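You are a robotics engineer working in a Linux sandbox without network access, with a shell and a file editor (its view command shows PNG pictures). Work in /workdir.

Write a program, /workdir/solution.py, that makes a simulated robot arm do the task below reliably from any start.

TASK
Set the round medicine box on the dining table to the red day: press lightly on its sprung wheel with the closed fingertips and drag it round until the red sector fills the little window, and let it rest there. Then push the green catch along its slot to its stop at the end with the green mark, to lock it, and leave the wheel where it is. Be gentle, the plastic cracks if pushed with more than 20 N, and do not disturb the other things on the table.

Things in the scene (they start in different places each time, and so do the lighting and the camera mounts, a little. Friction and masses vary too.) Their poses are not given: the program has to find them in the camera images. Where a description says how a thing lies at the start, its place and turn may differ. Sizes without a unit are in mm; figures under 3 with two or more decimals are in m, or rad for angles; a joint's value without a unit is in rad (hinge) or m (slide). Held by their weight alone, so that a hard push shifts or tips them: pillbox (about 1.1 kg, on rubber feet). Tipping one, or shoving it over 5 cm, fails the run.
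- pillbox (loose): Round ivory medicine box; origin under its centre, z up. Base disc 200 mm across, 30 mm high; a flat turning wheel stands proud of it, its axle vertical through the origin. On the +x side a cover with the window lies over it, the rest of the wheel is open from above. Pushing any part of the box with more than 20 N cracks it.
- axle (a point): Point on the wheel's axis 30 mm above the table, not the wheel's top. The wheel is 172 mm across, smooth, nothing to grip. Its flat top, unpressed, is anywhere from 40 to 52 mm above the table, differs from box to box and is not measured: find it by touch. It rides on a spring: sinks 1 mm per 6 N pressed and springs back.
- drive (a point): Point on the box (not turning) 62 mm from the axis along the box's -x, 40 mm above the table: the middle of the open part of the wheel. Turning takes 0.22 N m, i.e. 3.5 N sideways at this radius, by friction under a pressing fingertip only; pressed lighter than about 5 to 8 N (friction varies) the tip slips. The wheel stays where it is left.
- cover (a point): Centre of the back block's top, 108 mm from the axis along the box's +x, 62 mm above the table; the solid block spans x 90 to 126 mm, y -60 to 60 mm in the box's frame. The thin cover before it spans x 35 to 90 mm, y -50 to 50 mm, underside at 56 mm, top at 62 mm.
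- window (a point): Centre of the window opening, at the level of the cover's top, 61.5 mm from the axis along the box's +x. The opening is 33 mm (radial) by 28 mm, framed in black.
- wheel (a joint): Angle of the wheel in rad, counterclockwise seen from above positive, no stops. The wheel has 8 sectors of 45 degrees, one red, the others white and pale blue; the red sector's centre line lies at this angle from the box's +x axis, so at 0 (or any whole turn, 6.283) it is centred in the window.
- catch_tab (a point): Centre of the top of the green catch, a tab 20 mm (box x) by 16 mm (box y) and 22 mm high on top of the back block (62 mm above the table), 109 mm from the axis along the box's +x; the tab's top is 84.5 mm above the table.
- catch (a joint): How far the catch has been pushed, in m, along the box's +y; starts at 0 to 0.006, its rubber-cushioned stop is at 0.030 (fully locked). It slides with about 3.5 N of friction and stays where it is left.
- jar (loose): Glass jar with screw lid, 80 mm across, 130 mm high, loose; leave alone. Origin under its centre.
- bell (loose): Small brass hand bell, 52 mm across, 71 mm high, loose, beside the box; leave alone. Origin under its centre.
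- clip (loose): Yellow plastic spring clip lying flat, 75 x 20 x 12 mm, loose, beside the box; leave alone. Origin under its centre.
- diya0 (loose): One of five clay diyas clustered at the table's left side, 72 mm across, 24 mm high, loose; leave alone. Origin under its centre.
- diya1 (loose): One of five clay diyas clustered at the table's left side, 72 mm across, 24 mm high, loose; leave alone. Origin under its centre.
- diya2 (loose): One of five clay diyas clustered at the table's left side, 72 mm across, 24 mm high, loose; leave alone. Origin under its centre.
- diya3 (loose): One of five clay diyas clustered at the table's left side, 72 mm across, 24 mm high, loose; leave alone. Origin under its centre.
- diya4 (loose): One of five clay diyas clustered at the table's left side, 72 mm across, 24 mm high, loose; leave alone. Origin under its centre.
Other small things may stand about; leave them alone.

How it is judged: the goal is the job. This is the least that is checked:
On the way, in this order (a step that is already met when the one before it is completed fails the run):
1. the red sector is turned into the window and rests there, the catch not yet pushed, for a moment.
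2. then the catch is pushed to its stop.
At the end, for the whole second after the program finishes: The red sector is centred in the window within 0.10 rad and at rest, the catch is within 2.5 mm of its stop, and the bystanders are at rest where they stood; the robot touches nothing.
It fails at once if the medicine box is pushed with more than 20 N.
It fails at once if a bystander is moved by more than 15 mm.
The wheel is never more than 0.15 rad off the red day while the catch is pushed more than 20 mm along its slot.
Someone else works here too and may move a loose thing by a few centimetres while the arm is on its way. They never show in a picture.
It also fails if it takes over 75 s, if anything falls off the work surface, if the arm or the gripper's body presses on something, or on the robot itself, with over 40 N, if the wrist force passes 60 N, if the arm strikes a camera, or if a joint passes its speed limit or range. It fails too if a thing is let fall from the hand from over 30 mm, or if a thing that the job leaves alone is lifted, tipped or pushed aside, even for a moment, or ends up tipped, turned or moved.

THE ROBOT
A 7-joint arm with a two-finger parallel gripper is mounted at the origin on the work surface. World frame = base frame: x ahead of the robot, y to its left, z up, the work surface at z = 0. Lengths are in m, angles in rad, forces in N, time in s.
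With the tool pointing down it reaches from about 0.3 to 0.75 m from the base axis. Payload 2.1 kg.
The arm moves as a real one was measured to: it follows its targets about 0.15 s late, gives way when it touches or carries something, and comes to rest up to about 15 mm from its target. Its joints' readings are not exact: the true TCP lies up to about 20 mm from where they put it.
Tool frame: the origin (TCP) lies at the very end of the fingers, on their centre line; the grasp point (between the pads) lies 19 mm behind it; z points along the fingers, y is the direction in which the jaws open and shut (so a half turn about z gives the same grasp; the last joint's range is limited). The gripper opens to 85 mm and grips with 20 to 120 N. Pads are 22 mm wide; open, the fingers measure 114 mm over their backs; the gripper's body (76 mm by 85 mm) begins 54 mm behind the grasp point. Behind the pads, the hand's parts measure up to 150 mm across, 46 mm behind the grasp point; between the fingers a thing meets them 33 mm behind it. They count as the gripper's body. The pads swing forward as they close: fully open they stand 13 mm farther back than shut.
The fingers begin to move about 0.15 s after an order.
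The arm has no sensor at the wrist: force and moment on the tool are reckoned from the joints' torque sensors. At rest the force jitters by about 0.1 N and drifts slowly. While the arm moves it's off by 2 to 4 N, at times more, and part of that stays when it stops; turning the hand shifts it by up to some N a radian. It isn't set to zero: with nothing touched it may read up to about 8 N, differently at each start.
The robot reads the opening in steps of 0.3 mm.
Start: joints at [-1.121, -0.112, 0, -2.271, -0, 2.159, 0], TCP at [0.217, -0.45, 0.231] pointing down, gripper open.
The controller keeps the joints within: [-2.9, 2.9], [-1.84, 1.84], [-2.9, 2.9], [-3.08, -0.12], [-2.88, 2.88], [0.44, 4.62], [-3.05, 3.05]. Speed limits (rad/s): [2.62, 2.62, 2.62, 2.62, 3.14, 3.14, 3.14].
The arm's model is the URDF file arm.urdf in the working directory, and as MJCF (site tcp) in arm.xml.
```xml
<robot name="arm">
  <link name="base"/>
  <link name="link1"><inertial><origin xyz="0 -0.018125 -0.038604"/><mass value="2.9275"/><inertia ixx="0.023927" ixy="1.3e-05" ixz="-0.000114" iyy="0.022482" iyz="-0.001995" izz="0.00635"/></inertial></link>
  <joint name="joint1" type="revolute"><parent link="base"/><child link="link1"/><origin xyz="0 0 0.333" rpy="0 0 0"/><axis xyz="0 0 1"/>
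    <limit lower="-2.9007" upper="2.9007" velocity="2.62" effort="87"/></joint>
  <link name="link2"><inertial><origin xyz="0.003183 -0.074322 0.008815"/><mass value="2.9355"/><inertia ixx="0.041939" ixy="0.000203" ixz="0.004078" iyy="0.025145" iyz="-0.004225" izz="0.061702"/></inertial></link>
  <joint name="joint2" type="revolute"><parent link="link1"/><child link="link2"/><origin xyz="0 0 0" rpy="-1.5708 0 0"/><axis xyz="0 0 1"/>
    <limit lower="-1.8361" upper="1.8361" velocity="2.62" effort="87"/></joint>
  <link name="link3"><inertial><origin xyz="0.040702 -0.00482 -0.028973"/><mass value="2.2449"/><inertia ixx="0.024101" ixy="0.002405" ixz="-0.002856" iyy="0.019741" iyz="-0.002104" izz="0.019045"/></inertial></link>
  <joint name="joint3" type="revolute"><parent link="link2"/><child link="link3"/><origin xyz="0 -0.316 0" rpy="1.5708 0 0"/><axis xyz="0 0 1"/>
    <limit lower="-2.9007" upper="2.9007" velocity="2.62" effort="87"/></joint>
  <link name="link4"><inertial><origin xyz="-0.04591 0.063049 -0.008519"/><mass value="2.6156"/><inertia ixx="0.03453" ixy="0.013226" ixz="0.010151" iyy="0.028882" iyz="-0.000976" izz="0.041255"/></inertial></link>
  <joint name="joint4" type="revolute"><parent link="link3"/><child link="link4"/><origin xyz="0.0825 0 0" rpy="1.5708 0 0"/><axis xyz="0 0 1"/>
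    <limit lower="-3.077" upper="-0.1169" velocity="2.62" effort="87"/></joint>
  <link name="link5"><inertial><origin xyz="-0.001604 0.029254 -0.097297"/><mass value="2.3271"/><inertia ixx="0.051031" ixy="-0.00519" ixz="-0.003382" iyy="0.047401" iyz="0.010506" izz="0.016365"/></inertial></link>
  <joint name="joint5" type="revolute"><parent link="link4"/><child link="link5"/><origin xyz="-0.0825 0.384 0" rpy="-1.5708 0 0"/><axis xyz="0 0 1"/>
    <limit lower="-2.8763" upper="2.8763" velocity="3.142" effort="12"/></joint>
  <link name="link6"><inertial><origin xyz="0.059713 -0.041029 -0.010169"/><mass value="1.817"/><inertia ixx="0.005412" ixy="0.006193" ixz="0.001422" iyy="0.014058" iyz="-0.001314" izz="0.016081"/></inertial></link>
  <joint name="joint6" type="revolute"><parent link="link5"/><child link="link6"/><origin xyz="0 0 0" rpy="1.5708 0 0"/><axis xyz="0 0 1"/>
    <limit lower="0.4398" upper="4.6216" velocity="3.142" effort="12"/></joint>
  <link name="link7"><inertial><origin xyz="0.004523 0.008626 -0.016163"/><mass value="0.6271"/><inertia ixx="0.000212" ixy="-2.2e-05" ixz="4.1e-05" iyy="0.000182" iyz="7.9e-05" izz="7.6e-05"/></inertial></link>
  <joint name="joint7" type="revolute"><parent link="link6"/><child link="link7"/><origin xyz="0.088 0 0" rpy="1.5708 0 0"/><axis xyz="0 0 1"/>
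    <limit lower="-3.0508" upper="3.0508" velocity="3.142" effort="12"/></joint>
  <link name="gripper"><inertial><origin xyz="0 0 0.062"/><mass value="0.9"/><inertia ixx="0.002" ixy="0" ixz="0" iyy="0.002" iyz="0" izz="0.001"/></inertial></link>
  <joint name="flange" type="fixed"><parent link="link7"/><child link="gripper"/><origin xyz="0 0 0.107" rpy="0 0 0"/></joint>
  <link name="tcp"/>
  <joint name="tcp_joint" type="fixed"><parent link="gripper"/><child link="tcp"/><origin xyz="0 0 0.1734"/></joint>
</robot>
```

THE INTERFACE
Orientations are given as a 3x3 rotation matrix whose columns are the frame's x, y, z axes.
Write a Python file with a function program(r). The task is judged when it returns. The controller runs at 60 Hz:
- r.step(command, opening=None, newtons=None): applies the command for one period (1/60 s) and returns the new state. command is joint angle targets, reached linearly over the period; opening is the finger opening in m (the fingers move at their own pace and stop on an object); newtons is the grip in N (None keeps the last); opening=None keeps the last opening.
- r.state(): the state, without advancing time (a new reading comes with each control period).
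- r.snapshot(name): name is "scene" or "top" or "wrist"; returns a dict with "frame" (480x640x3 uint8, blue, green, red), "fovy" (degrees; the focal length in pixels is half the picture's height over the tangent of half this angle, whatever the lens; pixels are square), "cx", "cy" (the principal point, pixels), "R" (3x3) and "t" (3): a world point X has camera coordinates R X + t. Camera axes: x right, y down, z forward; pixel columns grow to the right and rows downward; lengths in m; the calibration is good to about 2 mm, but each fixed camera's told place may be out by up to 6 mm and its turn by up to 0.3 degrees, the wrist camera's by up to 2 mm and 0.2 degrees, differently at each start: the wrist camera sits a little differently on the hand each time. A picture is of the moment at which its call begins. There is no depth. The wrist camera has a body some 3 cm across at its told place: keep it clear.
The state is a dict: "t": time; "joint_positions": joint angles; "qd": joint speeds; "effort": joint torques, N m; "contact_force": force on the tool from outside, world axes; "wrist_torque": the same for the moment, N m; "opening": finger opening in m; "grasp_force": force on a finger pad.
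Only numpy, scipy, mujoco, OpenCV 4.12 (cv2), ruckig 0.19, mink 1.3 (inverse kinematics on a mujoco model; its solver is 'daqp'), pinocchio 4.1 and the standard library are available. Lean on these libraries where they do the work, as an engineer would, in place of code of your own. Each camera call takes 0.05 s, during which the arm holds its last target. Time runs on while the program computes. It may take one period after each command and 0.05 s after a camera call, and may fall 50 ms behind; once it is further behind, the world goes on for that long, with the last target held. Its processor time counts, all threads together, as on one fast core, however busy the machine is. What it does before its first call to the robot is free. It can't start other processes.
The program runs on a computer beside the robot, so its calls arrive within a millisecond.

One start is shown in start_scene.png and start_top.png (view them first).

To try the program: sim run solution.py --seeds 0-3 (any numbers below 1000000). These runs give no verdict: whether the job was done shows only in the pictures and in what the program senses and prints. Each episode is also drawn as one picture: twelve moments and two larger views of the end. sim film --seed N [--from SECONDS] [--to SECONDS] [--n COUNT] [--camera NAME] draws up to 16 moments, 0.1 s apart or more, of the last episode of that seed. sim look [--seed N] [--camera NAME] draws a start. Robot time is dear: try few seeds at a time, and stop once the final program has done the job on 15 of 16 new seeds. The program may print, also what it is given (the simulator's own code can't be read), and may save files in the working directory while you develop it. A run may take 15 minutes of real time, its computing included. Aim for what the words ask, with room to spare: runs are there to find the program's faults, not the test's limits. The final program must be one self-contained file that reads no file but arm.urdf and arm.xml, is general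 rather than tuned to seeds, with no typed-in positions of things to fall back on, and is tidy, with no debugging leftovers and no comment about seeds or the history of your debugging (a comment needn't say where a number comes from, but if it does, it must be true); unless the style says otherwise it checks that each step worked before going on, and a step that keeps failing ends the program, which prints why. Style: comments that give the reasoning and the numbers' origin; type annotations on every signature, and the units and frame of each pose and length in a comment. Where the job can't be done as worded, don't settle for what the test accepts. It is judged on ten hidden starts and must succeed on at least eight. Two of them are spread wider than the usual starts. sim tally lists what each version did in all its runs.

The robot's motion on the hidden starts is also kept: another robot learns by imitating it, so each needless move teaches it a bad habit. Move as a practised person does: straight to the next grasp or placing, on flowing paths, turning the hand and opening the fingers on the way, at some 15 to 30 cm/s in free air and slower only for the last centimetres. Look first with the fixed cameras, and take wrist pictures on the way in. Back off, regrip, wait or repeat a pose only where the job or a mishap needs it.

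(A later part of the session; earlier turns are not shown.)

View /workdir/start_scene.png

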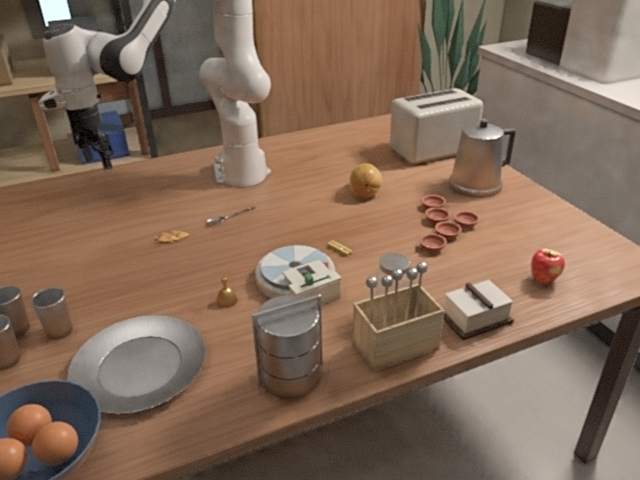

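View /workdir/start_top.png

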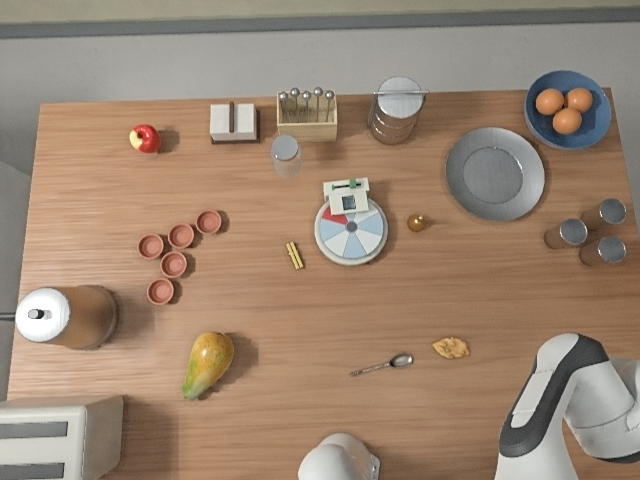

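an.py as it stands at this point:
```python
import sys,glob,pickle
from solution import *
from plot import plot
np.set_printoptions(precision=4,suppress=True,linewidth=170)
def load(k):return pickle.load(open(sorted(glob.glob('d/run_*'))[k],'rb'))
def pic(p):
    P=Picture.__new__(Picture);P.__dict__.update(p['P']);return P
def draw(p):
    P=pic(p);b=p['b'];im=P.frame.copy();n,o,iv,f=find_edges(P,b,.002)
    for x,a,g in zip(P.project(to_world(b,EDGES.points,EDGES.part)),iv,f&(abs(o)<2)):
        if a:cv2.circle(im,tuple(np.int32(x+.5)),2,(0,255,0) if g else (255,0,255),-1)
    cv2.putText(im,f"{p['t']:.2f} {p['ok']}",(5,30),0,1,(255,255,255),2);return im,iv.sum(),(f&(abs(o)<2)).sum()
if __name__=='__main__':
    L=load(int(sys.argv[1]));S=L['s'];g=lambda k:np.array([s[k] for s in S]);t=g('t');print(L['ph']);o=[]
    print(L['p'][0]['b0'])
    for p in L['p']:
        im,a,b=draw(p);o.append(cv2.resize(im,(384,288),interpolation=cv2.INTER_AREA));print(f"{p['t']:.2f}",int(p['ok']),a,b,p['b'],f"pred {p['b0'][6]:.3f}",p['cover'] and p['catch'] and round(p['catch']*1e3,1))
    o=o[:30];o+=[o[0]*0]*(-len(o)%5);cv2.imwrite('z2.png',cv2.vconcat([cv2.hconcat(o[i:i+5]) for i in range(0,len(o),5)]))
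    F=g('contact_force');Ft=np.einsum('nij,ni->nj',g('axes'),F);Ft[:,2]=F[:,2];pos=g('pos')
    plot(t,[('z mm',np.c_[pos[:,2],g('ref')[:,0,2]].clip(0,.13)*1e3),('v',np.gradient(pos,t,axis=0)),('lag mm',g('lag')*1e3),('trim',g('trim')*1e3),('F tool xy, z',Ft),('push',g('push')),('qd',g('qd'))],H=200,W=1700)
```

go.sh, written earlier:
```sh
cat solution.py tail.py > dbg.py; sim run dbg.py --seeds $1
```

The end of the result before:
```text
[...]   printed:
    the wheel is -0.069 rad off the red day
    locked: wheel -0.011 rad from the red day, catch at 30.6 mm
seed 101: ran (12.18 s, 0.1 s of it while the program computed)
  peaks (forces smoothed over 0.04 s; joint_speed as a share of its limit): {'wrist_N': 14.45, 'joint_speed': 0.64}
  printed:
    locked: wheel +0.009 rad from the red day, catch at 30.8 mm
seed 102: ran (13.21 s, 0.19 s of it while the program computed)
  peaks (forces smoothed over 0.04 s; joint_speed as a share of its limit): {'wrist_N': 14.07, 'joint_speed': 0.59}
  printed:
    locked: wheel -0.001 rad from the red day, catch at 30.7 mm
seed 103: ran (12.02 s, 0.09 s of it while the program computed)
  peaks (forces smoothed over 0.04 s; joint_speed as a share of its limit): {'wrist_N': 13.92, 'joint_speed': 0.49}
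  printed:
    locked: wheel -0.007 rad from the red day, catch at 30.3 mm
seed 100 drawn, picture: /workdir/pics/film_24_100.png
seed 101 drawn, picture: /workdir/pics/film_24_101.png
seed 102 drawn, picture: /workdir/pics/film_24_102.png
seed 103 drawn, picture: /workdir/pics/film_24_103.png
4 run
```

```bash
cd /workdir; sh go.sh 100; python an.py -1
```

View /workdir/z2.png

```text
seed 100: stopped at 0.22 s: the program stopped with an error, or used up its computing time (0.22 s, 0.15 s of it while the program computed)
  peaks (forces smoothed over 0.04 s; joint_speed as a share of its limit): {'wrist_N': 0.04, 'joint_speed': 0.0}
  printed:
    Traceback (most recent call last):
      File "/workdir/dbg.py", line 885, in program
        try:_prog(r)
            ~~~~~^^^
      File "/workdir/dbg.py", line 858, in program
        set_and_lock(arm, Tracker(arm))
        ~~~~~~~~~~~~^^^^^^^^^^^^^^^^^^^
      File "/workdir/dbg.py", line 830, in set_and_lock
        reach_wheel(arm, tracker)
        ~~~~~~~~~~~^^^^^^^^^^^^^^
      File "/workdir/dbg.py", line 881, in g
        _L['ph'].append((n,arm.time,a[1] if n=='carry' else 0));return f(arm,*a)
                                                                       ~^^^^^^^^
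      File "/workdir/dbg.py", line 627, in reach_wheel
        fly(arm, tracker, goal, clearance, lambda: tracker.seen > start)
        ~~~^^^^^^^^^^^^^^^^^^^^^^^^^^^^^^^^^^^^^^^^^^^^^^^^^^^^^^^^^^^^^
      File "/workdir/dbg.py", line 604, in fly
        arm.travel(arm.pose if is_low else pose, climb, hold=look)
        ~~~~~~~~~~^^^^^^^^^^^^^^^^^^^^^^^^^^^^^^^^^^^^^^^^^^^^^^^^
      File "/workdir/dbg.py", line 461, in travel
        self.drive(np.c_[level[:, :2], height, level[:, 2]], NO_FORCE, servo, hold)
        ~~~~~~~~~~^^^^^^^^^^^^^^^^^^^^^^^^^^^^^^^^^^^^^^^^^^^^^^^^^^^^^^^^^^^^^^^^^
      File "/workdir/dbg.py", line 867, in _drive
        _dr(self,motion,push,servo,hold);_L['s'].append(dict(self.state,ref=motion.copy(),pos=self.position.copy(),push=push,trim=self.trim.copy(),lag=self.lag,qp=self.planned.q.copy(),axes=self.axes.copy()))
                                                             ^^^^^^^^^^
    AttributeError: 'Arm' object has no attribute 'state'
    d/run_1799227181.09.pk [('reach_wheel', 0.2)]
1 run
[('reach_wheel', 0.2, 0)]
Traceback (most recent call last):
  File "/workdir/an.py", line 15, in <module>
    print(L['p'][0]['b0'])
          ~~~~~~^^^
IndexError: list index out of range
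```

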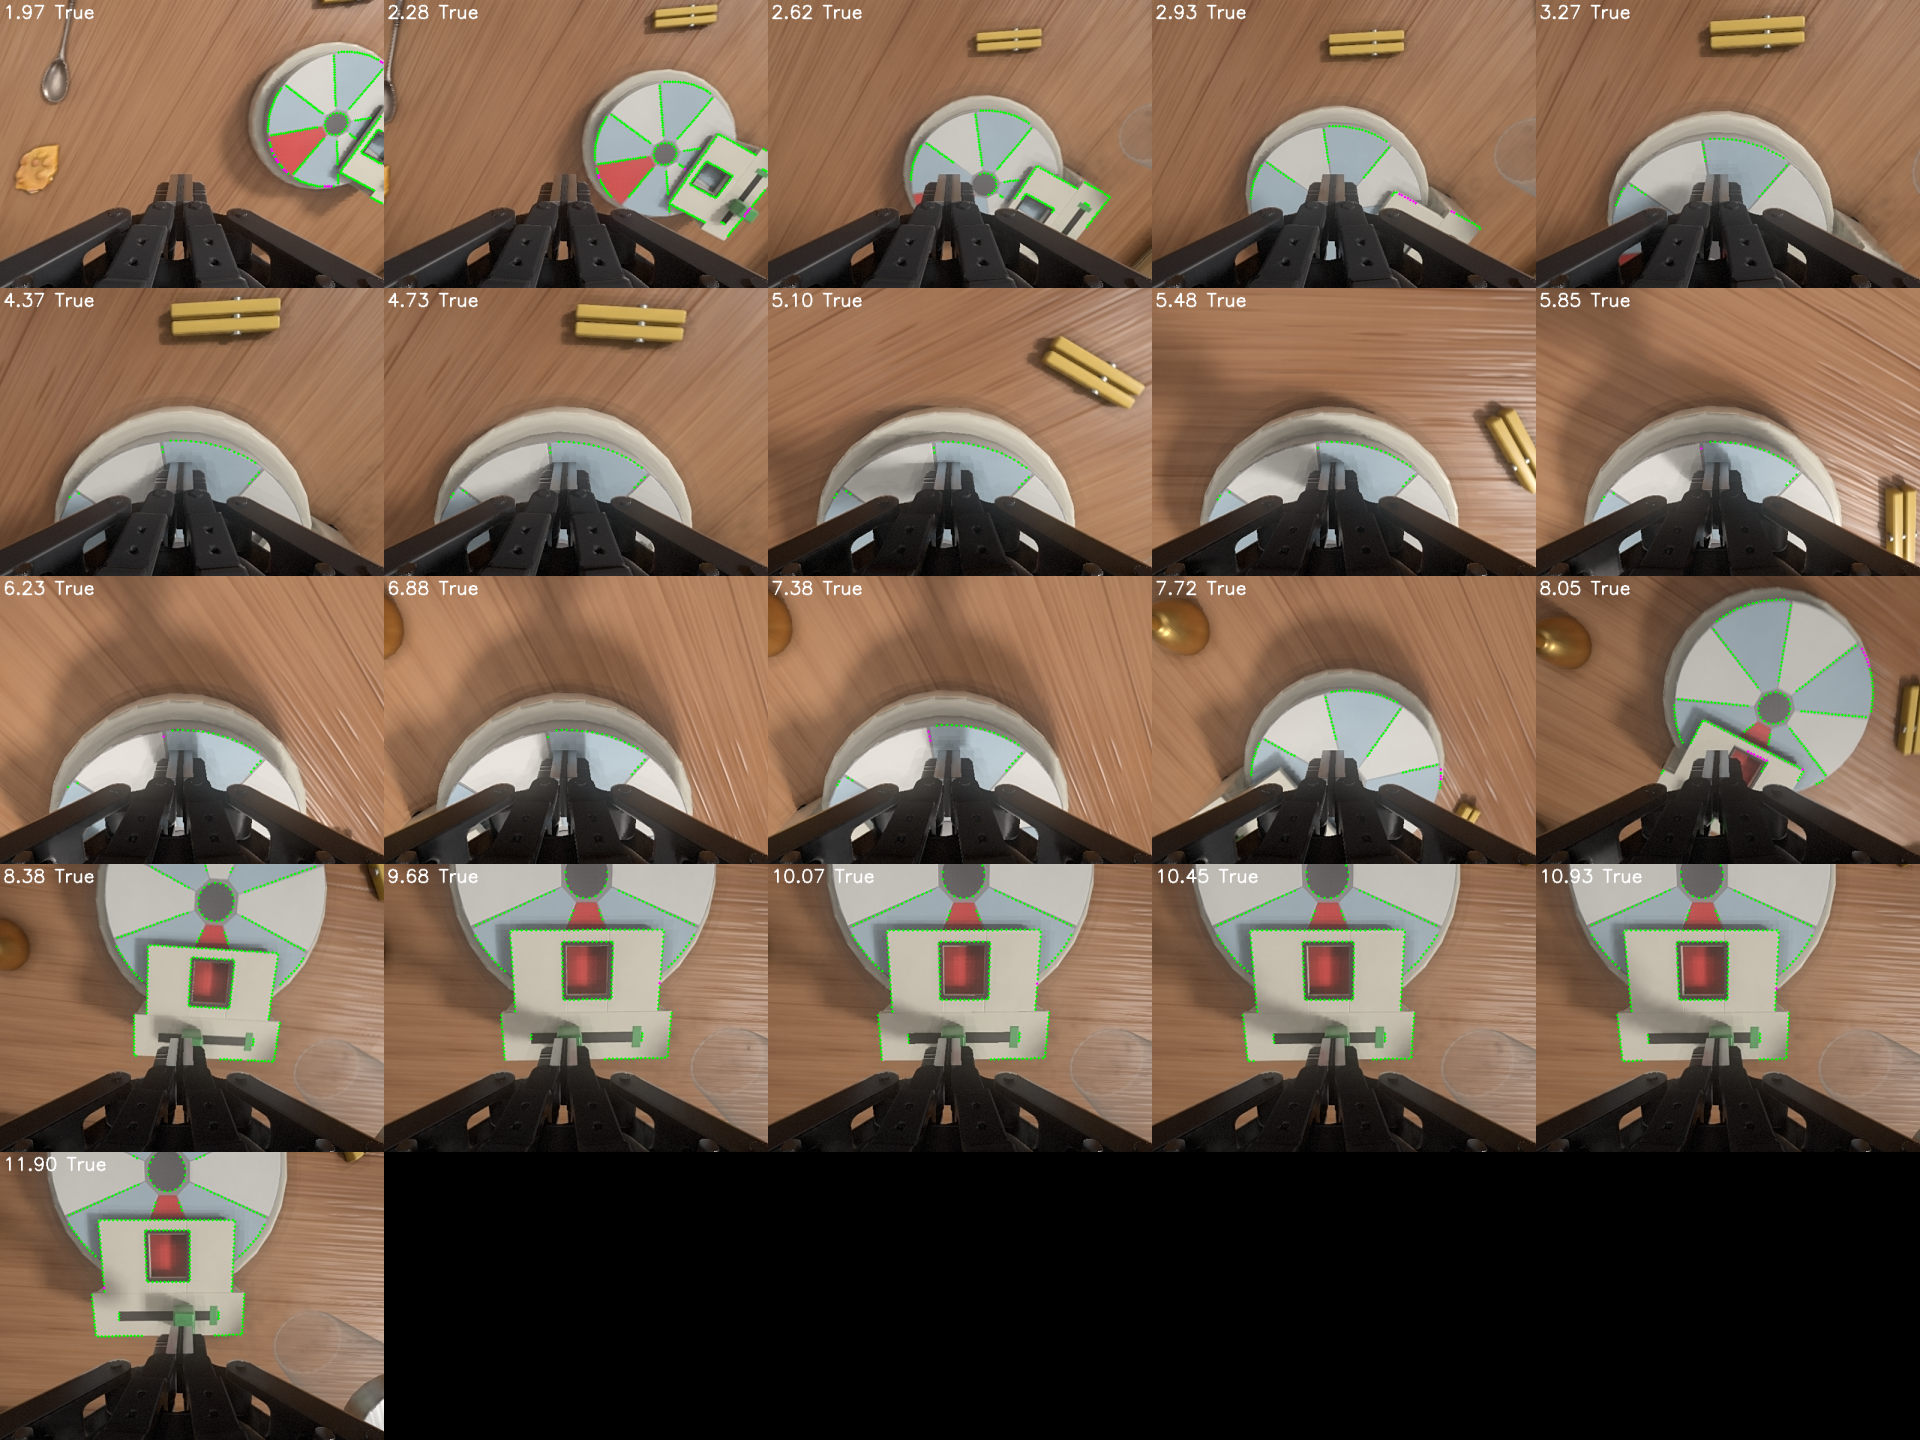

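```bash
cd /workdir; rm d/run_1799227181.09.pk; sed -i 's/dict(self.state,/dict(self.robot.state(),/' tail.py; sh go.sh 100; python an.py -1
```

View /workdir/z2.png

```text
seed 100: ran (18.08 s, 0.15 s of it while the program computed)
  peaks (forces smoothed over 0.04 s; joint_speed as a share of its limit): {'wrist_N': 14.11, 'joint_speed': 0.47}
  printed:
    the wheel is -0.069 rad off the red day
    locked: wheel -0.011 rad from the red day, catch at 30.6 mm
    d/run_1799227226.85.pk [('reach_wheel', 0.2), ('touch', 3.42), ('carry', 4.03), ('reach_catch', 6.17), ('reach_wheel', 7.78), ('touch', 9.48), ('carry', 10.18), ('reach_catch', 11.67), ('touch', 13.62), ('carry', 14.3), ('rise', 16.02)]
seed 100 drawn, picture: /workdir/pics/film_26_100.png
1 run
[('reach_wheel', 0.2, 0), ('touch', 3.4167, 0), ('carry', 4.0333, -1.0435622926834152), ('reach_catch', 6.1667, 0), ('reach_wheel', 7.7833, 0), ('touch', 9.4833, 0), ('carry', 10.1833, -1.2560966464517047), ('reach_catch', 11.6667, 0), ('touch', 13.6167, 0), ('carry', 14.3, -0.981127285299512), ('rise', 16.0167, 0)]
[ 0.5039 -0.0286  0.0046 -0.0003 -0.0018 -0.169  -0.8186  0.0501]
1.70 1 297 245 [ 0.5144 -0.0377  0.0069 -0.0199 -0.0169 -0.1807 -0.8118  0.0493] pred -0.819 None
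2.02 1 333 269 [ 0.5169 -0.0343  0.0082 -0.0285 -0.0146 -0.1862 -0.8117  0.0493] pred -0.812 None
2.35 1 161 127 [ 0.5202 -0.0304  0.0063 -0.027  -0.0146 -0.1938 -0.811   0.0492] pred -0.812 False
2.68 1 82 82 [ 0.5204 -0.0305  0.0042 -0.0205 -0.0178 -0.1935 -0.8107  0.0491] pred -0.811 False
3.02 1 63 63 [ 0.5192 -0.029   0.0043 -0.0108 -0.0228 -0.1941 -0.8103  0.0491] pred -0.811 False
3.35 1 44 42 [ 0.5189 -0.028   0.0049 -0.0055 -0.0247 -0.1908 -0.8102  0.0491] pred -0.810 False
4.23 1 33 31 [ 0.5185 -0.0274  0.005  -0.003  -0.0272 -0.1898 -0.8103  0.0492] pred -0.810 False
4.60 1 30 29 [ 0.5185 -0.0272  0.0048 -0.0007 -0.0294 -0.1889 -0.7479  0.0491] pred -0.724 False
4.98 1 29 29 [ 0.5188 -0.0271  0.0049  0.0026 -0.0292 -0.1883 -0.3094  0.0492] pred -0.311 False
5.35 1 31 29 [ 0.5186 -0.027   0.0049  0.0042 -0.0288 -0.188  -0.1019  0.0493] pred -0.104 False
5.92 1 31 31 [ 0.5186 -0.0269  0.0049  0.0075 -0.0282 -0.1876 -0.0164  0.0493] pred -0.020 False
6.43 1 36 36 [ 0.5192 -0.027   0.0064  0.0088 -0.0282 -0.1862 -0.0157  0.0495] pred -0.016 False
6.77 1 76 76 [ 0.521  -0.0302  0.0057  0.0067 -0.0272 -0.2058 -0.0159  0.0494] pred -0.016 False
7.10 1 224 159 [ 0.5222 -0.031   0.0011  0.0013 -0.0331 -0.1293 -0.0882  0.0543] pred -0.016 False
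7.42 0 296 129 [ 0.5222 -0.031   0.0011  0.0013 -0.0331 -0.1293 -0.0882  0.0543] pred -0.088 False
7.73 1 263 223 [ 0.5195 -0.032   0.0035 -0.0075 -0.0322 -0.1714 -0.0693  0.0509] pred -0.088 5.9
8.05 1 288 237 [ 0.5184 -0.0325  0.006  -0.0153 -0.0392 -0.1673 -0.057   0.0475] pred -0.069 5.9
8.38 1 310 239 [ 0.5178 -0.0331  0.005  -0.0192 -0.0376 -0.1661 -0.0539  0.0479] pred -0.057 None
8.72 1 140 132 [ 0.5181 -0.0318  0.007  -0.0211 -0.0377 -0.1613 -0.0538  0.048 ] pred -0.054 False
9.03 1 71 71 [ 0.5198 -0.0301  0.0052 -0.0217 -0.0309 -0.1605 -0.0537  0.0478] pred -0.054 False
9.37 1 51 51 [ 0.5192 -0.0288  0.0079 -0.0202 -0.0292 -0.1576 -0.0537  0.0479] pred -0.054 False
10.38 1 42 42 [ 0.5186 -0.0281  0.0081 -0.0197 -0.0285 -0.1575 -0.0527  0.0481] pred -0.054 False
10.97 1 41 41 [ 0.5184 -0.028   0.008  -0.0173 -0.0282 -0.1572 -0.0503  0.0481] pred -0.031 False
11.42 1 41 41 [ 0.5183 -0.028   0.008  -0.0156 -0.0276 -0.1571 -0.0251  0.048 ] pred -0.022 False
11.95 1 47 47 [ 0.5188 -0.0281  0.0094 -0.0129 -0.026  -0.1578 -0.0253  0.0482] pred -0.025 False
12.27 1 81 81 [ 0.5198 -0.0306  0.0068 -0.016  -0.0104 -0.1598 -0.0256  0.0479] pred -0.025 False
12.58 0 200 102 [ 0.5198 -0.0306  0.0068 -0.016  -0.0104 -0.1598 -0.0256  0.0479] pred -0.026 False
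12.90 0 285 59 [ 0.5198 -0.0306  0.0068 -0.016  -0.0104 -0.1598 -0.0256  0.0479] pred -0.026 False
13.23 1 267 266 [ 0.5193 -0.0331  0.0041 -0.0262 -0.0255 -0.172  -0.0099  0.0466] pred -0.026 5.5
13.55 1 260 257 [ 0.5192 -0.033   0.0033 -0.0273 -0.0287 -0.172  -0.0098  0.0464] pred -0.010 5.5
14.50 1 248 244 [ 0.5187 -0.0326  0.0034 -0.0288 -0.0297 -0.1714 -0.0102  0.0465] pred -0.010 5.4
14.88 1 247 243 [ 0.5186 -0.0319  0.0035 -0.029  -0.0296 -0.1713 -0.0094  0.0465] pred -0.010 9.9
15.27 1 245 242 [ 0.5186 -0.0318  0.0036 -0.0271 -0.0302 -0.17   -0.0113  0.0466] pred -0.009 23.1
15.77 1 245 245 [ 0.5186 -0.0318  0.0037 -0.0255 -0.0291 -0.17   -0.0113  0.0466] pred -0.011 30.3
16.73 1 265 265 [ 0.5196 -0.0327  0.0043 -0.0257 -0.0293 -0.1714 -0.011   0.0467] pred -0.011 30.6
```

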